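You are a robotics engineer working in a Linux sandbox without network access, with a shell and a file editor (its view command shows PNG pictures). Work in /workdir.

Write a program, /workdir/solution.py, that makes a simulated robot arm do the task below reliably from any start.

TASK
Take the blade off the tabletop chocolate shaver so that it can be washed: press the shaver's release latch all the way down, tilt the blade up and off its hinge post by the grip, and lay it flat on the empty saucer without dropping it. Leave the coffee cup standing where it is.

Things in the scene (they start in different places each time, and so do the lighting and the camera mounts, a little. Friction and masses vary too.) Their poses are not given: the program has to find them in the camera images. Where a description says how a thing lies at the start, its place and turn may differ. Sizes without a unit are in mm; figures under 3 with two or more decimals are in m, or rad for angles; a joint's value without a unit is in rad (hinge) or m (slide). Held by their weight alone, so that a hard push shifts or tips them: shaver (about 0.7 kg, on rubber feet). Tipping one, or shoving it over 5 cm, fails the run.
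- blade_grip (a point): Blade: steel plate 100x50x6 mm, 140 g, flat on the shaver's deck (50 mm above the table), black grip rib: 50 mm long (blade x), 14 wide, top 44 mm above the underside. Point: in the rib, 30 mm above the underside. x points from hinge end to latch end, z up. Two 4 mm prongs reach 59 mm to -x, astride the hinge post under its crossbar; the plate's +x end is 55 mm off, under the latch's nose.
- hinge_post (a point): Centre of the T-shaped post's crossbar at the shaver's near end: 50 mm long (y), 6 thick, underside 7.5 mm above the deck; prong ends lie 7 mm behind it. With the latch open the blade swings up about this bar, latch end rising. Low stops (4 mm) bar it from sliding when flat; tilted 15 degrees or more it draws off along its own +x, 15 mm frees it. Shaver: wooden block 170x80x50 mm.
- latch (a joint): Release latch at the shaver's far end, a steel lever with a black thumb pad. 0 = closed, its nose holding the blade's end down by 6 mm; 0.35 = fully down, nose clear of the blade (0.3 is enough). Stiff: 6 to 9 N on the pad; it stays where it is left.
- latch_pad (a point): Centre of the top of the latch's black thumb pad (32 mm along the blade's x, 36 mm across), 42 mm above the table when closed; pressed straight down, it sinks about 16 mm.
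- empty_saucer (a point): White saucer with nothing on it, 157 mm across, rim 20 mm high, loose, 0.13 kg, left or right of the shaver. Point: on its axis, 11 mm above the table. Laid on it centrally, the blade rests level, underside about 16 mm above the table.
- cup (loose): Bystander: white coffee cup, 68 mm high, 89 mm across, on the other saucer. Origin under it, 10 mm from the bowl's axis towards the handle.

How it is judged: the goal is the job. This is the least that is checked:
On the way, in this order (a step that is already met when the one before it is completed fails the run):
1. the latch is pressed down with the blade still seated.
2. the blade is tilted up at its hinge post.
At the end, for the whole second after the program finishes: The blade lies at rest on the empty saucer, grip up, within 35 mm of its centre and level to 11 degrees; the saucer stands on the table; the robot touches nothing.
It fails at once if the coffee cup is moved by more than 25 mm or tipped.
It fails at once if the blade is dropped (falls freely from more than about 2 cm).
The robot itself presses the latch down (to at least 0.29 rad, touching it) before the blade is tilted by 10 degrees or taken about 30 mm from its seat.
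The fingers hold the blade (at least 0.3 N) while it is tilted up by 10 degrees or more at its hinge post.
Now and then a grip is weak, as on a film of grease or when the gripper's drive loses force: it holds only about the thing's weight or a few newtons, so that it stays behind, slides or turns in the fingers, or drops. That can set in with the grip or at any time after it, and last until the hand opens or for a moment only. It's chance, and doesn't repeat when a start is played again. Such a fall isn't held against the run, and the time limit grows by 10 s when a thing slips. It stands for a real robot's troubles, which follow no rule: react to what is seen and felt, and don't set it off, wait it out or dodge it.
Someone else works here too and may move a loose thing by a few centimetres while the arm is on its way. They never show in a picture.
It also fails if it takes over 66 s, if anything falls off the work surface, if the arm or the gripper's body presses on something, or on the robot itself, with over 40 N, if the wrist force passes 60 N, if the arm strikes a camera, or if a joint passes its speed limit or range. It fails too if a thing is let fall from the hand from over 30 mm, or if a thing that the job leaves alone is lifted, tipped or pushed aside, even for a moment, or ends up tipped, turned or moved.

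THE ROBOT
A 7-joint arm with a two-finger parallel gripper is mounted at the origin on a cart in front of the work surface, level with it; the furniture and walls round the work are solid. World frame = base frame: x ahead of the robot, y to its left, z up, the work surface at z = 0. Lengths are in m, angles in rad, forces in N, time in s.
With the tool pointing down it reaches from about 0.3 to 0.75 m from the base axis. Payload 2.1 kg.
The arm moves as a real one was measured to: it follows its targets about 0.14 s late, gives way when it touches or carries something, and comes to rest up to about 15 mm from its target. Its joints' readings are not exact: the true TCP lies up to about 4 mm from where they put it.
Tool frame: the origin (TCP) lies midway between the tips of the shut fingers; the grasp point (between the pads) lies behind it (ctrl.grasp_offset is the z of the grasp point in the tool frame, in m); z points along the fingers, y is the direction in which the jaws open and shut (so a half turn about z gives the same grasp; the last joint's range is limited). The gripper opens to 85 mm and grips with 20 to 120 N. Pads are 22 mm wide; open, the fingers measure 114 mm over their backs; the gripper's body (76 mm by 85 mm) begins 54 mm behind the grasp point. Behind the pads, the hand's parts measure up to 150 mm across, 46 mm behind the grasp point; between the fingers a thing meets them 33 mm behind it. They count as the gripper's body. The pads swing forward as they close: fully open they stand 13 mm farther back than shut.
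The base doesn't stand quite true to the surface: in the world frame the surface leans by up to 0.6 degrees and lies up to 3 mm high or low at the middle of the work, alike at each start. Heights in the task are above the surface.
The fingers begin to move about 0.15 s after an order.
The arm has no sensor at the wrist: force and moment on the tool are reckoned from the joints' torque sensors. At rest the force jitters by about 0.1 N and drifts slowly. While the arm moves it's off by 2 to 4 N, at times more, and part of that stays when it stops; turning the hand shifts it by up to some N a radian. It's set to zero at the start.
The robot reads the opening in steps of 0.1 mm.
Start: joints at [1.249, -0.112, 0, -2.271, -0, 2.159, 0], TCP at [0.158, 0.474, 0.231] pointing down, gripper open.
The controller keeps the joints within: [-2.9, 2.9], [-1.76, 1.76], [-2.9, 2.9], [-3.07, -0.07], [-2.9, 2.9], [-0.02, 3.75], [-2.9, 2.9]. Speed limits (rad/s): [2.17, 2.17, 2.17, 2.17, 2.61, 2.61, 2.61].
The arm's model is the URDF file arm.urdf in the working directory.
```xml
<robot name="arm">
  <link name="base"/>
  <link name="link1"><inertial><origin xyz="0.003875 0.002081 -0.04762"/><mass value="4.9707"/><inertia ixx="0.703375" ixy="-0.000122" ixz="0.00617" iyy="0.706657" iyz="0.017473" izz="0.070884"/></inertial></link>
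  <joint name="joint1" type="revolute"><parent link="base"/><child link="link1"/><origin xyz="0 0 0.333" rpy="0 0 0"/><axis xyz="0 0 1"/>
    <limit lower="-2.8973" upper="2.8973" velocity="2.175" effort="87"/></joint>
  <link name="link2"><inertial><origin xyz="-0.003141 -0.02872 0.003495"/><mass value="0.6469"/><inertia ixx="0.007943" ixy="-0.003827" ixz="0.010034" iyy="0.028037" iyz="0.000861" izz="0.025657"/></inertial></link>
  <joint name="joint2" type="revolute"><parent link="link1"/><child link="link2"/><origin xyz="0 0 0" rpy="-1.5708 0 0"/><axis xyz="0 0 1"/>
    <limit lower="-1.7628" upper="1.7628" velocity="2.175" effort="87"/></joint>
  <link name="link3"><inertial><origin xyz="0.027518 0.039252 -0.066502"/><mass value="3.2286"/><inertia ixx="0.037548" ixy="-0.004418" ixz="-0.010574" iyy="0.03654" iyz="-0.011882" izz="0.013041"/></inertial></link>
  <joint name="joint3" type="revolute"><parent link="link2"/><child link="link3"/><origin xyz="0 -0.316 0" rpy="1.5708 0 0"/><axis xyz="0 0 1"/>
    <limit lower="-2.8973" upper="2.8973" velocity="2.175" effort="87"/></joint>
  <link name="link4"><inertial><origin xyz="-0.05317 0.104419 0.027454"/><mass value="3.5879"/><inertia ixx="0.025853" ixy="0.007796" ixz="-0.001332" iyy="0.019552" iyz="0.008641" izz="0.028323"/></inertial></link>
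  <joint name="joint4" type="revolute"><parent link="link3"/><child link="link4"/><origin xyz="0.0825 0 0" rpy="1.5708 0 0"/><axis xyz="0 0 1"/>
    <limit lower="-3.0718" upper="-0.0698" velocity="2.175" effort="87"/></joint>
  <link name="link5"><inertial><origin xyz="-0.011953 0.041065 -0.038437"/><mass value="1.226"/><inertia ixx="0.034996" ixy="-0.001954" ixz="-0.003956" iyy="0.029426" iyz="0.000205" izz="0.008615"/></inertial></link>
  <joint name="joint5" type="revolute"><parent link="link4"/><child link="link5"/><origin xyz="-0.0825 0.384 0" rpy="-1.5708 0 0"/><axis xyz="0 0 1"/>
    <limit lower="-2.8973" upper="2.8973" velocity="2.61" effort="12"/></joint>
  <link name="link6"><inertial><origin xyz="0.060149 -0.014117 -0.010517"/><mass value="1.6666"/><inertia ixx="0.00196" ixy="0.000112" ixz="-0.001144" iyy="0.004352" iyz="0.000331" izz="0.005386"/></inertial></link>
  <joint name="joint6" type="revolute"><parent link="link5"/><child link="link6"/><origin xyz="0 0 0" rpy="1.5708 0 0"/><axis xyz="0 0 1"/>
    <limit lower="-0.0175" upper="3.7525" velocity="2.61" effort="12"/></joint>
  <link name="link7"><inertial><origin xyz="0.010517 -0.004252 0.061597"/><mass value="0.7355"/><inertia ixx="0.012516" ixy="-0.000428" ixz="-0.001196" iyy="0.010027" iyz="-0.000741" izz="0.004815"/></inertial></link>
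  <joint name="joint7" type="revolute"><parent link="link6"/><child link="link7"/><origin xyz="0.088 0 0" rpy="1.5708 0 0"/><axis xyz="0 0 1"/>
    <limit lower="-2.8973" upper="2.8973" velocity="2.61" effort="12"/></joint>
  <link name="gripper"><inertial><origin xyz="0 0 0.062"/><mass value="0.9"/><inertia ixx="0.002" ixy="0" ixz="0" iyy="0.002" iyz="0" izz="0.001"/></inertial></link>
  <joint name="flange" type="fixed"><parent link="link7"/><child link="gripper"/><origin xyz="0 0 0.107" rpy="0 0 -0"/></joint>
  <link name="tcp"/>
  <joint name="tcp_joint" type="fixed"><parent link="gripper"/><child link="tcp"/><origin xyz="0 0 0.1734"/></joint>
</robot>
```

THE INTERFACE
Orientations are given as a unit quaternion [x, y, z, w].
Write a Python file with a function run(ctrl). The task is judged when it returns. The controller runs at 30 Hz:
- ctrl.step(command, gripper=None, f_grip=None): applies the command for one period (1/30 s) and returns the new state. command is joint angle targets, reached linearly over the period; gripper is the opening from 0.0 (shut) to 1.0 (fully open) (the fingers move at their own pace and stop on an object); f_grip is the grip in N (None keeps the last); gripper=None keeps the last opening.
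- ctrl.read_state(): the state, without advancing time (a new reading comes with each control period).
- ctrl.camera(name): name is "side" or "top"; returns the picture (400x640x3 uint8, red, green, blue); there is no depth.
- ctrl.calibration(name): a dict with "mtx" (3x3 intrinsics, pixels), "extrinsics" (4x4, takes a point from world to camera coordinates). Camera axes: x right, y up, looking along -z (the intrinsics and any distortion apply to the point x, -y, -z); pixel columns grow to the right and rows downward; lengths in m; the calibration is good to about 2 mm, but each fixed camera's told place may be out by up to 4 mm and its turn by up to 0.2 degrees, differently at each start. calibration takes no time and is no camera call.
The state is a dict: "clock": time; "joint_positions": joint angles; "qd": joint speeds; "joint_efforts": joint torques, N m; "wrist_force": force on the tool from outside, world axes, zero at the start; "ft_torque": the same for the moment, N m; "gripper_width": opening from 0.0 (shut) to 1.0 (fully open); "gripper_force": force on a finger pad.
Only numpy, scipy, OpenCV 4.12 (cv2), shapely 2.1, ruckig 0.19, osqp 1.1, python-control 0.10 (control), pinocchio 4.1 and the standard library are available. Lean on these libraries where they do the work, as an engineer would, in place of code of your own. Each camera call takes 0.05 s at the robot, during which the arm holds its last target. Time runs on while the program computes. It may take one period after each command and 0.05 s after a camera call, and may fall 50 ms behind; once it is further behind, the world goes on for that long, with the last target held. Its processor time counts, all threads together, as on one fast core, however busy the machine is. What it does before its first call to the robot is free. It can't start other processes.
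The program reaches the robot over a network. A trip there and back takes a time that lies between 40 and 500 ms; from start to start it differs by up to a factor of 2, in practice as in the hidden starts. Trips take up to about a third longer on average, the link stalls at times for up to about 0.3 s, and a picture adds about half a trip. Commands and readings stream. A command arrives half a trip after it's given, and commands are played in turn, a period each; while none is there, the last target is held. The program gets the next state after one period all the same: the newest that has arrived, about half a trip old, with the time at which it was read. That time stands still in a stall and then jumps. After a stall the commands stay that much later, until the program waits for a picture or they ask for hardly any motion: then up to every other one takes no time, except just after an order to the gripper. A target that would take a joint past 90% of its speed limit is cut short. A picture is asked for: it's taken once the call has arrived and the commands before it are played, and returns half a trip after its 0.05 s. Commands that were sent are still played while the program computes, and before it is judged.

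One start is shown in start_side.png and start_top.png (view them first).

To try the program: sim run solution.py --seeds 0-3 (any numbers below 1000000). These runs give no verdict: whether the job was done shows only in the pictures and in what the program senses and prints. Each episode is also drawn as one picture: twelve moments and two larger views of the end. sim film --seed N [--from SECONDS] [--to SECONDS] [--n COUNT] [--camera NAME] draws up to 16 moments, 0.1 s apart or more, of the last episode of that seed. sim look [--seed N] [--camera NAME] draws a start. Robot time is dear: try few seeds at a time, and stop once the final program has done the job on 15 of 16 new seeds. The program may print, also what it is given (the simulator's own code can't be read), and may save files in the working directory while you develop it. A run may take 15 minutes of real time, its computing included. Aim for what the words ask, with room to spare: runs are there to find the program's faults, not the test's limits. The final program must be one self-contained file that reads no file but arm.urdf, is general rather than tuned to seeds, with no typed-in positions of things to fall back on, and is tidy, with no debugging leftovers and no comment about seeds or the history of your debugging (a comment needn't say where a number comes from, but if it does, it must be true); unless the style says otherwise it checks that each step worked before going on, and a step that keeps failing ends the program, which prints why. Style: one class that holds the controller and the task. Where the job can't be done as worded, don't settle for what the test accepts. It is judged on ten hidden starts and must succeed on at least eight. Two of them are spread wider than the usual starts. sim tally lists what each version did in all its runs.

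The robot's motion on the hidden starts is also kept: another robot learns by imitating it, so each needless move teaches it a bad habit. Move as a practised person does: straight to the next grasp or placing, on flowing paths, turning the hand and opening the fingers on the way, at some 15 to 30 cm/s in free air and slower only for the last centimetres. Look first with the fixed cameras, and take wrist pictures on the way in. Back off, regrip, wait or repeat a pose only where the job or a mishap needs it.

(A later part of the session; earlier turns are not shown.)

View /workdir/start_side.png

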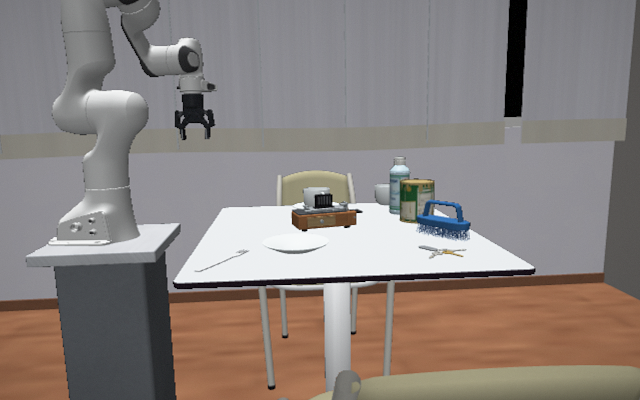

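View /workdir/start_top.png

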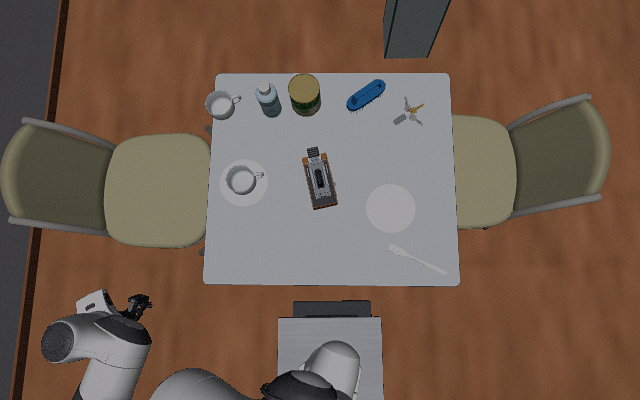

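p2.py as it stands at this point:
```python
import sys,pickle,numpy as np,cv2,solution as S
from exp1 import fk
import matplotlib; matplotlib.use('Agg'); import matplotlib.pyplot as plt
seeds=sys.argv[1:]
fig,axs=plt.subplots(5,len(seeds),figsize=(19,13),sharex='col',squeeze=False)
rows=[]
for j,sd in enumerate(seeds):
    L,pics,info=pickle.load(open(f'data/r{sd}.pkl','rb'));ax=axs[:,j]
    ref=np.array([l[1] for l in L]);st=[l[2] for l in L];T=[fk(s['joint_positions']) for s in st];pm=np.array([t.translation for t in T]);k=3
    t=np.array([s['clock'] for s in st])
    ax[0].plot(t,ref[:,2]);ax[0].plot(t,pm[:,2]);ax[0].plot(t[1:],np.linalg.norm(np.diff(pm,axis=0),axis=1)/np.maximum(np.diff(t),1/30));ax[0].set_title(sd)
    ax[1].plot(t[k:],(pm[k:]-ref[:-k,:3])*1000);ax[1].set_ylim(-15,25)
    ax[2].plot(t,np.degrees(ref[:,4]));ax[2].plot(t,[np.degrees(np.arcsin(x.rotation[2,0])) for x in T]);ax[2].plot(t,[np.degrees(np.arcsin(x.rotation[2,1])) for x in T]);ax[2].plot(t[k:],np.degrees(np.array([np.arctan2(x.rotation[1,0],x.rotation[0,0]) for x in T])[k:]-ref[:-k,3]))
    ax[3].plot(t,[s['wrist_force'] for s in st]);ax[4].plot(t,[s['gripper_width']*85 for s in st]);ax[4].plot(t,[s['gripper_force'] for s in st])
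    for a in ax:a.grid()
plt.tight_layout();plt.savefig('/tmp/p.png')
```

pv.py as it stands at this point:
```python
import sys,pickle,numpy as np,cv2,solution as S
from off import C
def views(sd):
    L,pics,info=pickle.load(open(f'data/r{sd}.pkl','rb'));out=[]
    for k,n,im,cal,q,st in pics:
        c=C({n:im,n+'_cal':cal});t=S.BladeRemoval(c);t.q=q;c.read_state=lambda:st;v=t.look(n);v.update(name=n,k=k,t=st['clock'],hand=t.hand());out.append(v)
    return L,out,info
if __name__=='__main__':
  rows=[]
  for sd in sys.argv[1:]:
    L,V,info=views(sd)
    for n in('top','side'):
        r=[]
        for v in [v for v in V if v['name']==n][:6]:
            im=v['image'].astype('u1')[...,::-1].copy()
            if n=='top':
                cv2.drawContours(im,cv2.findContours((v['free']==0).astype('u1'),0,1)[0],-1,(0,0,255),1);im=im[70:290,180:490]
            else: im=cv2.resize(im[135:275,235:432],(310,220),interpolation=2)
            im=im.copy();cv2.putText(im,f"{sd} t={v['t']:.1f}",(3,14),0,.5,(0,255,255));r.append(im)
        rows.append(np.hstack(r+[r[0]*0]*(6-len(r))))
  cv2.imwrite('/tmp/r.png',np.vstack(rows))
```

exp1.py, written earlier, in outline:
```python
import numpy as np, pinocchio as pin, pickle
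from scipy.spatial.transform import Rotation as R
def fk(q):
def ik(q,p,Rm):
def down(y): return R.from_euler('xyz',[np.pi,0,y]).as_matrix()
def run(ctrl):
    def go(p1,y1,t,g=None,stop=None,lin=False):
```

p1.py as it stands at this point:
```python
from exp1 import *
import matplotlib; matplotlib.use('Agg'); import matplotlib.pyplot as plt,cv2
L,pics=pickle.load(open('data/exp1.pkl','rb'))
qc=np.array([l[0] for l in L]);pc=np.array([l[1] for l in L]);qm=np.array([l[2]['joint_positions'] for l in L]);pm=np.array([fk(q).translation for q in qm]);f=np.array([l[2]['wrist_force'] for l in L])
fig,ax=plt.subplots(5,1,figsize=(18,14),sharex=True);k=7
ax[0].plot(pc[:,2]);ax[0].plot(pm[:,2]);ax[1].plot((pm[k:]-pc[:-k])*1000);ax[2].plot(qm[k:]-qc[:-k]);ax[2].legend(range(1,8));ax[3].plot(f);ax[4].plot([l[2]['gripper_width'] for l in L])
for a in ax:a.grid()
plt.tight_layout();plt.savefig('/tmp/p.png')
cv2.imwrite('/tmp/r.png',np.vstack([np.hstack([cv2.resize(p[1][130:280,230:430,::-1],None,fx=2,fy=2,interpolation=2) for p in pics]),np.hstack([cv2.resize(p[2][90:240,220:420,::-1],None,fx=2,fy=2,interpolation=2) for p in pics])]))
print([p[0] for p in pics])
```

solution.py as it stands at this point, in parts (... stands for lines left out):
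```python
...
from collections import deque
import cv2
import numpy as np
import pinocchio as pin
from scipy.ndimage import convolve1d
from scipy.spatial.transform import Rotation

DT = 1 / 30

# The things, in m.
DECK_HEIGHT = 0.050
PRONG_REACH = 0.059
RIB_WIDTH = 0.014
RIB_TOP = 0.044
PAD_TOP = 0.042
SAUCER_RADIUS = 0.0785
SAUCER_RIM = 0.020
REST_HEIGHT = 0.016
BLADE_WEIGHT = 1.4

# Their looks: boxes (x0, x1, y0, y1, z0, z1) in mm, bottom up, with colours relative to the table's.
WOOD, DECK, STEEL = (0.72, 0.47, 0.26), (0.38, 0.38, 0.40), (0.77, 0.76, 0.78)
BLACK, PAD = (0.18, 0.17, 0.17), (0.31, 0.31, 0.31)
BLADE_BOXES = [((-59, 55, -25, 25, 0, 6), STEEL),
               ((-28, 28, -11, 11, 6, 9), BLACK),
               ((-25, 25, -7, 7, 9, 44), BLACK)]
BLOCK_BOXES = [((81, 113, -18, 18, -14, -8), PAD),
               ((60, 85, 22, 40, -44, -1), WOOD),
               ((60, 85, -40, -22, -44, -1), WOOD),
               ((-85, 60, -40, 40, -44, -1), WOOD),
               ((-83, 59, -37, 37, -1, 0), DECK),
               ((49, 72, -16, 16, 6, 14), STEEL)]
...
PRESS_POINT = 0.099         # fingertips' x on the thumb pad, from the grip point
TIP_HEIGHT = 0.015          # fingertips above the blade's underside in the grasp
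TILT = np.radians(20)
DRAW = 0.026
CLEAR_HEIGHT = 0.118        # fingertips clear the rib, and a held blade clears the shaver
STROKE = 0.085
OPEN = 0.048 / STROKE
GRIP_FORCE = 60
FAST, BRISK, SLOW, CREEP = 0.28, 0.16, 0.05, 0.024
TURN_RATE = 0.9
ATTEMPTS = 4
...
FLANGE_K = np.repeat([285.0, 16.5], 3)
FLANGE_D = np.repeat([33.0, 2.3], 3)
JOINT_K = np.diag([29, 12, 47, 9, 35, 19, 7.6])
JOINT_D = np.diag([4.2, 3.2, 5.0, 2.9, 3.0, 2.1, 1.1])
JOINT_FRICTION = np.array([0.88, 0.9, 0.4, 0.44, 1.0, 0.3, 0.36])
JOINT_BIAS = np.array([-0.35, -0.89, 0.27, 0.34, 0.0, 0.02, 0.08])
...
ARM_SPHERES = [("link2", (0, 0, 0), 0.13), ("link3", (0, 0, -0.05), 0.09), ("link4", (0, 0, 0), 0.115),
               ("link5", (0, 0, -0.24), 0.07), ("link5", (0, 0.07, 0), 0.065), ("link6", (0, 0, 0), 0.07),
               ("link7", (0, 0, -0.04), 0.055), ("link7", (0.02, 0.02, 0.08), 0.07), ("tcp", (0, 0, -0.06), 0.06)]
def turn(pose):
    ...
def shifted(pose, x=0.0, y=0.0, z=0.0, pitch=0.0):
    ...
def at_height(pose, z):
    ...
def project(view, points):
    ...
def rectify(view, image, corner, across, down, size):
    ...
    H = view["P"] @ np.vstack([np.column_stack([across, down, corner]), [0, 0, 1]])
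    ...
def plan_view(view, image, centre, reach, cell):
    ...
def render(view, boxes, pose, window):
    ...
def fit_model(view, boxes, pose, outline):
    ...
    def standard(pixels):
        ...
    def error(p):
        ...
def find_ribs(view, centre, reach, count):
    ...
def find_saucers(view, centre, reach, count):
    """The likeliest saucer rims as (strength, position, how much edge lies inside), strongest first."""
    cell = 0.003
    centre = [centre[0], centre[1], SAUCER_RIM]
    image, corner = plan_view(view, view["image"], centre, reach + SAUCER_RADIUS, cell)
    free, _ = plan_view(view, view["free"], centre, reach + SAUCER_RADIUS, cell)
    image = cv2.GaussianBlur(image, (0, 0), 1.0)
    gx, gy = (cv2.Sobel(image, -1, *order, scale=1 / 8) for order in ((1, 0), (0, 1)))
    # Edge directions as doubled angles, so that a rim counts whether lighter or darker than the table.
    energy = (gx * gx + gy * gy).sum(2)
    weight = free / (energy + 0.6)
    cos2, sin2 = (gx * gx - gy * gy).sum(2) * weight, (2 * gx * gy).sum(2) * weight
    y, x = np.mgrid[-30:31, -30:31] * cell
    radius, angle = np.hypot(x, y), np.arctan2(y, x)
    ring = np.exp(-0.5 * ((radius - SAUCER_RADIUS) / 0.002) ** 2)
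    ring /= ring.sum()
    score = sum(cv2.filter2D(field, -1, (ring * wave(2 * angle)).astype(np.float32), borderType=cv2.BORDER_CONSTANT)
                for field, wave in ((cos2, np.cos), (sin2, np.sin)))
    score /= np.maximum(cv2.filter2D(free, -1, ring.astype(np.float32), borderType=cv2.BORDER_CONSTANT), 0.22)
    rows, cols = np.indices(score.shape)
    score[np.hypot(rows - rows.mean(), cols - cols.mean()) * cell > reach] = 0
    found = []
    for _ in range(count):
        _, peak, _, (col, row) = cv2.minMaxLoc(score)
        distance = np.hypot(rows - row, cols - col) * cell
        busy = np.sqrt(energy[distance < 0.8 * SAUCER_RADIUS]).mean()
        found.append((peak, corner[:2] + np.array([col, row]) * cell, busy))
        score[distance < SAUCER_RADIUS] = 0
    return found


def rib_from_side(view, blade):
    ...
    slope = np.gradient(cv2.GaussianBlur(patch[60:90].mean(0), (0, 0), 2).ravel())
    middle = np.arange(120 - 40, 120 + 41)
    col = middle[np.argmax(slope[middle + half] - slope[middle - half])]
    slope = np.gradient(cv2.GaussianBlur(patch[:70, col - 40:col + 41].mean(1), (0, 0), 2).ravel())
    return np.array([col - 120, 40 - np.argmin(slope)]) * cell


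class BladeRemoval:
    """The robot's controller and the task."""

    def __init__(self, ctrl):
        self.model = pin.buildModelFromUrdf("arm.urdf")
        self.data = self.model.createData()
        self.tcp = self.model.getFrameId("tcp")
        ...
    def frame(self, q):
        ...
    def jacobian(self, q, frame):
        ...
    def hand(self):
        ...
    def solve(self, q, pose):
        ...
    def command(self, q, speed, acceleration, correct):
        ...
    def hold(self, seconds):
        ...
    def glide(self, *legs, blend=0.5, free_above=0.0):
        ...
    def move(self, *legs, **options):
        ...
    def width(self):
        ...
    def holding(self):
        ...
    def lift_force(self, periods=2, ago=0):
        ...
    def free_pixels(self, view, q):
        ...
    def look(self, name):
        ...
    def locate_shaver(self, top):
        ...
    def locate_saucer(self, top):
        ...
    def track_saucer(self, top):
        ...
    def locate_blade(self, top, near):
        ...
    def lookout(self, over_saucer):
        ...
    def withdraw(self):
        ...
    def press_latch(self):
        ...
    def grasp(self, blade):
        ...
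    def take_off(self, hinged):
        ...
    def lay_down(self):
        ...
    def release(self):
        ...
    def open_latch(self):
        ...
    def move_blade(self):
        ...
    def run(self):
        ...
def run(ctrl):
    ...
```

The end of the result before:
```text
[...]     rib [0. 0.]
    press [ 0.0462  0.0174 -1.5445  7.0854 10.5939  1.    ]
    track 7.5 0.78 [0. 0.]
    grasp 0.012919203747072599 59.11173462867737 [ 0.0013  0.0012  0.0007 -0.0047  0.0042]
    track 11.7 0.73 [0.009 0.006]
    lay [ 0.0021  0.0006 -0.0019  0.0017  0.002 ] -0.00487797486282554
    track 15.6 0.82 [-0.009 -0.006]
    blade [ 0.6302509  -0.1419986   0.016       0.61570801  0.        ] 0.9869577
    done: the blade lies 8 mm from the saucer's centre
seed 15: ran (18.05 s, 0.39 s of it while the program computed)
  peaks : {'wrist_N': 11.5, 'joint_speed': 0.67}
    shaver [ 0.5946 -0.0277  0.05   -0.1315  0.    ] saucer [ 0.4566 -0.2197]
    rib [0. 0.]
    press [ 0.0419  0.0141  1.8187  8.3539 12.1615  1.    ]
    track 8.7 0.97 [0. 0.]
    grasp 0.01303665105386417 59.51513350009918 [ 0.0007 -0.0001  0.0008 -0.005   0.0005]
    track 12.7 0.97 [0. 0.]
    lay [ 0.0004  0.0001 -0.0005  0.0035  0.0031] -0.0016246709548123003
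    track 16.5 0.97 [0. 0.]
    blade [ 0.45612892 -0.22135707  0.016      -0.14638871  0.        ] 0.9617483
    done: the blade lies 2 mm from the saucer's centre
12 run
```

```bash
cd /workdir; python3 p2.py 5 10 14; python3 - <<'E'
from pv import *
import matplotlib; matplotlib.use('Agg'); import matplotlib.pyplot as plt
from exp1 import fk
fig,ax=plt.subplots(4,4,figsize=(19,12))
for sd,a in zip(range(16),ax.flat):
    L,V,i=views(sd);k=[j for j,l in enumerate(L) if 'take_off' in l[5]][0];l=L[k-5:k+65]
    f=np.array([x[2]['wrist_force'] for x in l]);a.plot(f-f[:5].mean(0));a.plot([np.degrees(x[1][4])/4 for x in l],'k');a.plot([(fk(x[2]['joint_positions']).translation[2]-y[1][2])*1000 for x,y in zip(l,L[k-8:])],'m');a.set_title(sd);a.grid();a.set_ylim(-10,8)
    qd=np.array([x[2]['qd'] for x in L]);qc=np.abs(np.diff([x[0] for x in L],axis=0))*30/[2.17,2.17,2.17,2.17,2.61,2.61,2.61];print(sd,abs(qd).max(0).round(2),qc.max().round(2),np.unravel_index(qc.argmax(),qc.shape),len(L))
plt.tight_layout();plt.savefig('/tmp/r.png')
E
sim film --seed 5 --from 8.5 --to 11.5 --n 12 --camera side
```

View /tmp/r.png

```text
0 [0.49 1.02 0.31 1.12 0.51 1.73 0.54] 0.72 (np.int64(278), np.int64(5)) 435
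1 [0.49 1.16 0.38 0.94 1.58 1.65 1.47] 0.75 (np.int64(249), np.int64(4)) 424
2 [0.53 0.87 0.54 1.18 0.99 1.66 1.01] 0.69 (np.int64(281), np.int64(5)) 449
3 [0.5  0.86 0.41 1.1  0.69 1.71 0.72] 0.71 (np.int64(276), np.int64(5)) 433
4 [0.56 0.89 0.6  1.01 1.34 1.64 1.32] 0.66 (np.int64(279), np.int64(5)) 434
5 [0.55 0.92 0.62 1.04 1.34 1.6  1.34] 1.78 (np.int64(281), np.int64(6)) 655
6 [0.52 0.86 0.54 1.03 1.23 1.65 1.21] 0.68 (np.int64(276), np.int64(5)) 430
7 [0.51 0.85 0.45 1.07 0.79 1.68 0.82] 0.7 (np.int64(276), np.int64(5)) 449
8 [0.5  0.92 0.22 1.   0.5  1.73 0.58] 0.71 (np.int64(264), np.int64(5)) 418
9 [0.48 1.17 0.38 1.09 0.64 1.71 0.67] 0.71 (np.int64(270), np.int64(5)) 423
10 [0.52 1.16 0.2  1.12 0.29 1.76 0.43] 0.73 (np.int64(479), np.int64(5)) 640
11 [0.63 0.93 0.6  0.97 1.33 1.31 1.41] 0.64 (np.int64(273), np.int64(6)) 449
12 [0.51 0.85 0.31 1.08 1.41 1.74 1.29] 1.21 (np.int64(212), np.int64(1)) 430
13 [0.48 0.86 0.33 1.09 0.55 1.72 0.58] 0.72 (np.int64(272), np.int64(5)) 456
14 [0.5  0.85 0.21 1.06 2.28 1.62 2.1 ] 1.14 (np.int64(249), np.int64(4)) 417
15 [0.52 1.13 0.2  1.09 0.35 1.75 0.46] 0.73 (np.int64(281), np.int64(5)) 438
picture: /workdir/pics/part_0_5.png
```

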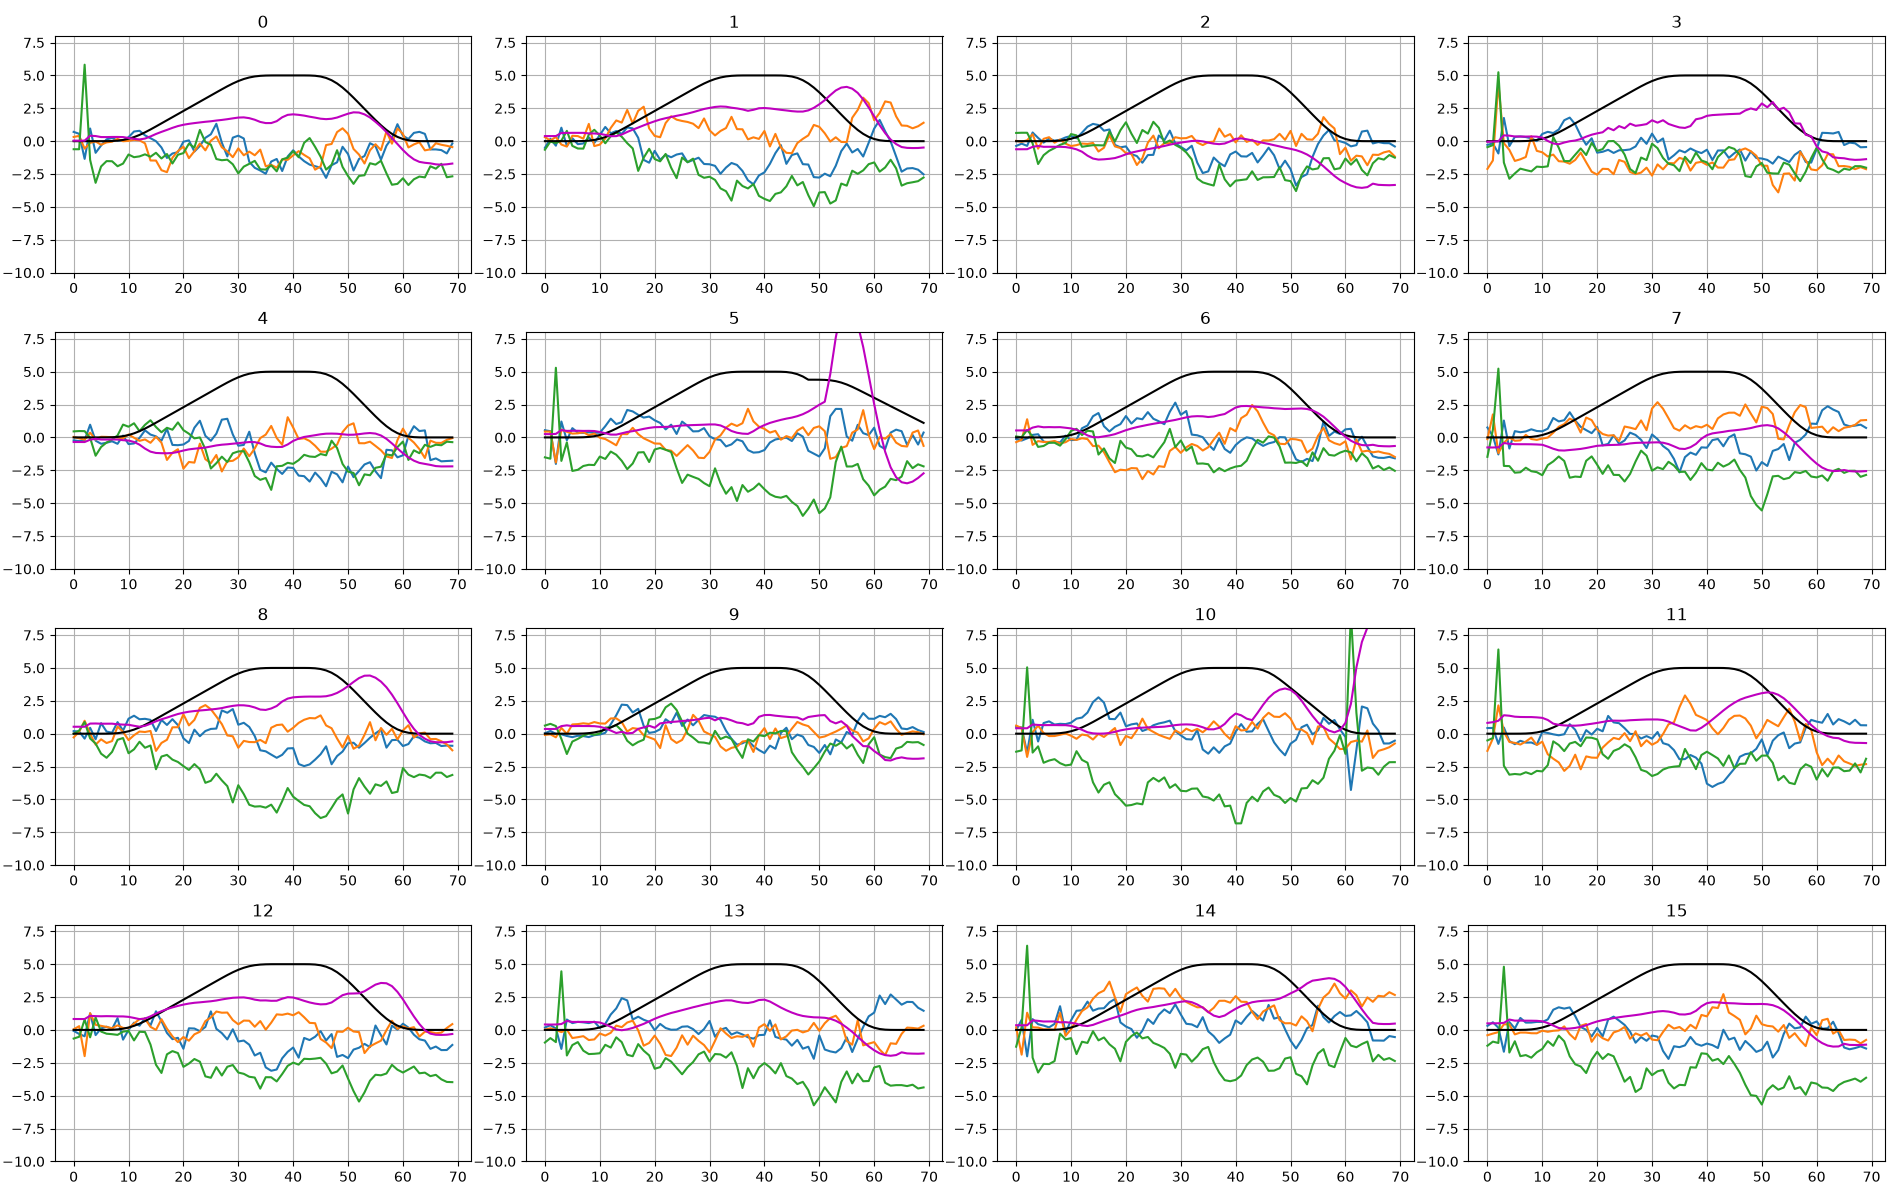

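```bash
cd /workdir; cp solution.py v1.py; python3 - <<'E'
s=open('solution.py').read()
s=s.replace('''    weight = free / (energy + 0.6)
''','''    weight = free / (0.4 * energy + cv2.GaussianBlur(energy * free, (0, 0), 2.0) + 0.3)
''')
s=s.replace('''class BladeRemoval:''','''def slip_from_side(view, blade):
    """How a held blade has slipped from its expected pose: (along x, up, pitch); zero if it hasn't."""
    rib = [(x, -7, z) for x in (-22, -16, 16, 22) for z in (11, 14, 20, 30, 40)]
    plate = [(x, -24, 4) for x in range(-42, 51, 6)] + [(x, y, 6) for x in (-42, -36, 36, 42) for y in (-12, -4)]
    x, y, z = np.array(rib + plate).T / 1000
    slips = np.mgrid[-0.012:0.0121:0.003, -0.030:0.0061:0.0015, -0.55:0.56:0.05].reshape(3, -1)
    along, up, pitch = slips[..., None]
    z = z - GRIP_HEIGHT
    local = np.stack([along + x * np.cos(pitch) - z * np.sin(pitch), y + 0 * up,
                      up + GRIP_HEIGHT + x * np.sin(pitch) + z * np.cos(pitch)], axis=-1)
    pixels = project(view, local @ turn(blade).T + blade[:3]).astype(np.float32)
    grey = cv2.remap(view["image"].mean(2), pixels, None, cv2.INTER_LINEAR)
    black = np.percentile(grey, 10)
    light = np.clip((grey - black - 15) / 70, 0, 1)
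    score = light[:, len(rib):].mean(1) - light[:, :len(rib)].mean(1)
    unslipped = (np.abs(slips.T) < [0.007, 0.005, 0.07]).all(1)
    print("slip", slips[:, score.argmax()].round(3), score.max().round(2), score[unslipped].max().round(2))
    return slips[:, score.argmax()] if score.max() > max(score[unslipped].max() + 0.12, 0.55) else np.zeros(3)


class BladeRemoval:''').replace("RIB_TOP = 0.044\n","RIB_TOP = 0.044\nGRIP_HEIGHT = 0.030\n")
open('solution.py','w').write(s)
E
cat > t3.py <<'E'
from pv import *
import v1,time
crops=[]
for sd in range(16):
    L,V,info=views(sd);T=[v for v in V if v['name']=='top'];Sd=[v for v in V if v['name']=='side']
    for M in (v1,S):
        r=[M.find_saucers(v,info['saucer']+[.011,.007],.06,1)[0] for v in T];print(sd,' '.join(f"{a:.2f}{(b*1000).round().astype(int)}" for a,b,c in r))
    print('   all',[(round(a,2),round(float(c),1)) for a,b,c in S.find_saucers(T[0],info['shaver'],.5,4)])
    o=S.rib_from_side(Sd[0],info['shaver']);v=Sd[-2];b=S.shifted(v['hand'],x=o[0],z=-S.TIP_HEIGHT-info['table']+o[1])
    t0=time.time();S.slip_from_side(v,b);t0=time.time()-t0
    c=S.shifted(b,z=.03);c=S.shifted(c+[0,0,.012,0,.25],z=-.03);S.slip_from_side(v,c)
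    u=S.project(v,b[:3]).astype(int);crops.append(cv2.resize(v['image'][u[1]-35:u[1]+15,u[0]-35:u[0]+35,::-1].astype('u1'),None,fx=6,fy=6,interpolation=2))
print(t0);cv2.imwrite('/tmp/r.png',np.vstack([np.hstack(crops[i:i+4]) for i in range(0,16,4)]))
E
python3 t3.py
```

View /tmp/r.png

```text
0 0.75[482 249] 0.70[488 240] 0.92[485 249] 0.75[482 249]
0 0.76[482 249] 0.62[482 249] 1.04[482 249] 0.71[482 249]
   all [(0.8, 9.5), (0.76, 1.7), (0.32, 10.7), (0.3, 5.9)]
slip [0.003 0.003 0.   ] 0.93 0.93
slip [ 0.    -0.009 -0.3  ] 0.95 0.62
1 0.95[ 417 -228] 0.95[ 417 -228] 0.95[ 417 -228] 0.95[ 417 -228]
1 1.01[ 417 -228] 1.02[ 417 -228] 1.06[ 417 -228] 0.99[ 417 -228]
   all [(1.06, 1.3), (0.73, 12.0), (0.47, 10.4), (0.39, 10.0)]
slip [-0.009  0.002  0.1  ] 0.95 0.92
slip [-0.012 -0.012 -0.25 ] 0.93 0.78
2 0.95[614 307] 0.95[614 307] 0.94[629 298] 0.95[632 298]
2 0.92[614 307] 0.92[614 307] 0.99[632 298] 0.87[632 298]
   all [(0.93, 1.5), (0.87, 10.5), (0.33, 0.6), (0.32, 10.7)]
slip [ 0.003  0.002 -0.05 ] 0.88 0.88
slip [ 0.   -0.01 -0.25] 0.94 0.63
3 0.72[589 302] 0.73[577 323] 0.81[568 335] 0.83[571 320]
3 0.58[583 299] 0.69[571 320] 0.63[577 326] 0.83[571 320]
   all [(0.62, 11.9), (0.58, 1.8), (0.35, 6.3), (0.34, 10.8)]
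slip [ 0.    -0.001  0.05 ] 0.87 0.87
slip [-0.003 -0.013 -0.25 ] 0.86 0.5
4 0.97[ 573 -228] 0.97[ 573 -228] 0.97[ 576 -228] 0.97[ 573 -228]
4 1.04[ 573 -228] 1.05[ 573 -228] 1.07[ 576 -228] 1.04[ 573 -228]
   all [(1.05, 0.4), (0.96, 11.5), (0.41, 7.7), (0.35, 3.2)]
slip [0.    0.002 0.   ] 0.99 0.99
slip [-0.003 -0.009 -0.25 ] 1.0 0.58
5 0.97[582 250] 0.97[582 250] 0.97[582 250] 0.97[582 250] 0.92[579 250] 0.97[582 250]
5 1.07[582 250] 1.08[582 250] 1.08[582 250] 1.08[582 250] 0.98[582 250] 1.04[582 250]
   all [(1.06, 0.4), (0.98, 11.5), (0.38, 5.0), (0.36, 3.7)]
slip [0.003 0.005 0.05 ] 1.0 1.0
slip [ 0.   -0.01 -0.3 ] 0.99 0.68
6 0.97[570 261] 0.96[570 261] 0.97[570 261] 0.97[570 261]
6 1.07[570 261] 1.06[570 261] 1.09[570 261] 1.07[570 261]
   all [(1.06, 0.4), (0.98, 10.3), (0.41, 6.8), (0.34, 3.8)]
slip [ 0.003  0.002 -0.05 ] 0.96 0.96
slip [ 0.   -0.01 -0.3 ] 0.96 0.6
7 0.97[ 578 -302] 0.97[ 578 -302] 0.97[ 578 -302] 0.97[ 578 -302]
7 1.07[ 578 -302] 1.07[ 578 -302] 1.01[ 578 -302] 1.04[ 578 -302]
   all [(1.05, 0.4), (1.02, 10.7), (0.36, 9.1), (0.32, 7.9)]
slip [-0.003  0.005  0.   ] 1.0 1.0
slip [-0.006 -0.008 -0.25 ] 0.99 0.46
8 0.97[482 288] 0.97[491 303] 0.97[491 300] 0.97[491 303]
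8 1.07[482 288] 0.94[491 300] 0.99[491 300] 0.92[491 300]
   all [(1.04, 0.9), (0.93, 12.2), (0.42, 7.6), (0.36, 10.9)]
slip [-0.003  0.     0.   ] 0.91 0.91
slip [-0.006 -0.01  -0.25 ] 0.92 0.56
9 0.97[416 252] 0.95[398 240] 0.93[395 240] 0.97[395 240]
9 1.06[416 252] 1.01[395 240] 1.02[395 240] 1.04[395 240]
   all [(1.05, 0.4), (0.92, 11.3), (0.33, 9.6), (0.31, 1.6)]
slip [0. 0. 0.] 0.8 0.8
slip [-0.003 -0.012 -0.25 ] 0.82 0.51
10 0.93[ 414 -243] 0.94[ 414 -243] 0.94[ 414 -243] 0.94[ 414 -243] 0.92[ 414 -243] 0.94[ 414 -243]
10 0.96[ 414 -243] 0.97[ 414 -243] 0.96[ 414 -243] 0.96[ 414 -243] 0.91[ 414 -243] 1.00[ 414 -243]
   all [(0.96, 1.8), (0.73, 8.9), (0.37, 8.7), (0.32, 0.6)]
slip [ 0.   -0.01  0.  ] 0.83 0.78
slip [-0.003 -0.016 -0.3  ] 0.8 0.52
11 0.79[ 526 -267] 0.78[ 526 -267] 0.92[ 526 -267] 0.78[ 526 -267]
11 0.82[ 526 -267] 0.80[ 526 -267] 0.63[ 526 -267] 0.76[ 526 -267]
   all [(0.84, 1.6), (0.71, 15.1), (0.38, 10.1), (0.29, 1.6)]
slip [ 0.    -0.006  0.   ] 0.99 0.97
slip [-0.006 -0.016 -0.25 ] 0.99 0.41
12 0.97[ 602 -270] 0.97[ 602 -270] 0.97[ 602 -270] 0.97[ 602 -270]
12 1.05[ 602 -270] 1.05[ 602 -270] 1.07[ 602 -270] 1.07[ 602 -270]
   all [(1.04, 0.4), (0.98, 12.3), (0.97, 7.8), (0.51, 10.0)]
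slip [-0.006 -0.003  0.   ] 0.91 0.91
slip [-0.009 -0.013 -0.25 ] 0.91 0.6
13 0.97[ 559 -298] 0.97[ 559 -298] 0.96[ 544 -325] 0.97[ 541 -325]
13 1.07[ 559 -298] 1.06[ 559 -298] 0.91[ 544 -325] 0.97[ 541 -325]
   all [(1.06, 0.5), (0.94, 10.3), (0.37, 7.6), (0.33, 5.0)]
slip [ 0.    -0.001 -0.05 ] 0.95 0.95
slip [-0.003 -0.015 -0.3  ] 0.95 0.46
14 0.78[ 623 -146] 0.78[ 623 -146] 0.74[ 632 -140] 0.83[ 623 -146]
14 0.77[ 623 -146] 0.78[ 623 -146] 0.72[ 623 -146] 0.73[ 623 -146]
   all [(0.82, 10.6), (0.76, 1.6), (0.58, 10.1), (0.49, 8.9)]
slip [-0.012  0.002  0.   ] 0.95 0.82
slip [-0.012 -0.008 -0.25 ] 0.93 0.7
15 0.96[ 456 -222] 0.96[ 456 -222] 0.95[ 459 -222] 0.96[ 456 -222]
15 1.03[ 456 -222] 1.03[ 456 -222] 1.04[ 456 -219] 1.02[ 456 -222]
   all [(1.07, 0.4), (0.95, 9.8), (0.32, 0.6), (0.3, 0.6)]
slip [ 0.    -0.001  0.   ] 1.0 1.0
slip [-0.003 -0.012 -0.2  ] 1.0 0.48
0.03122735023498535
```

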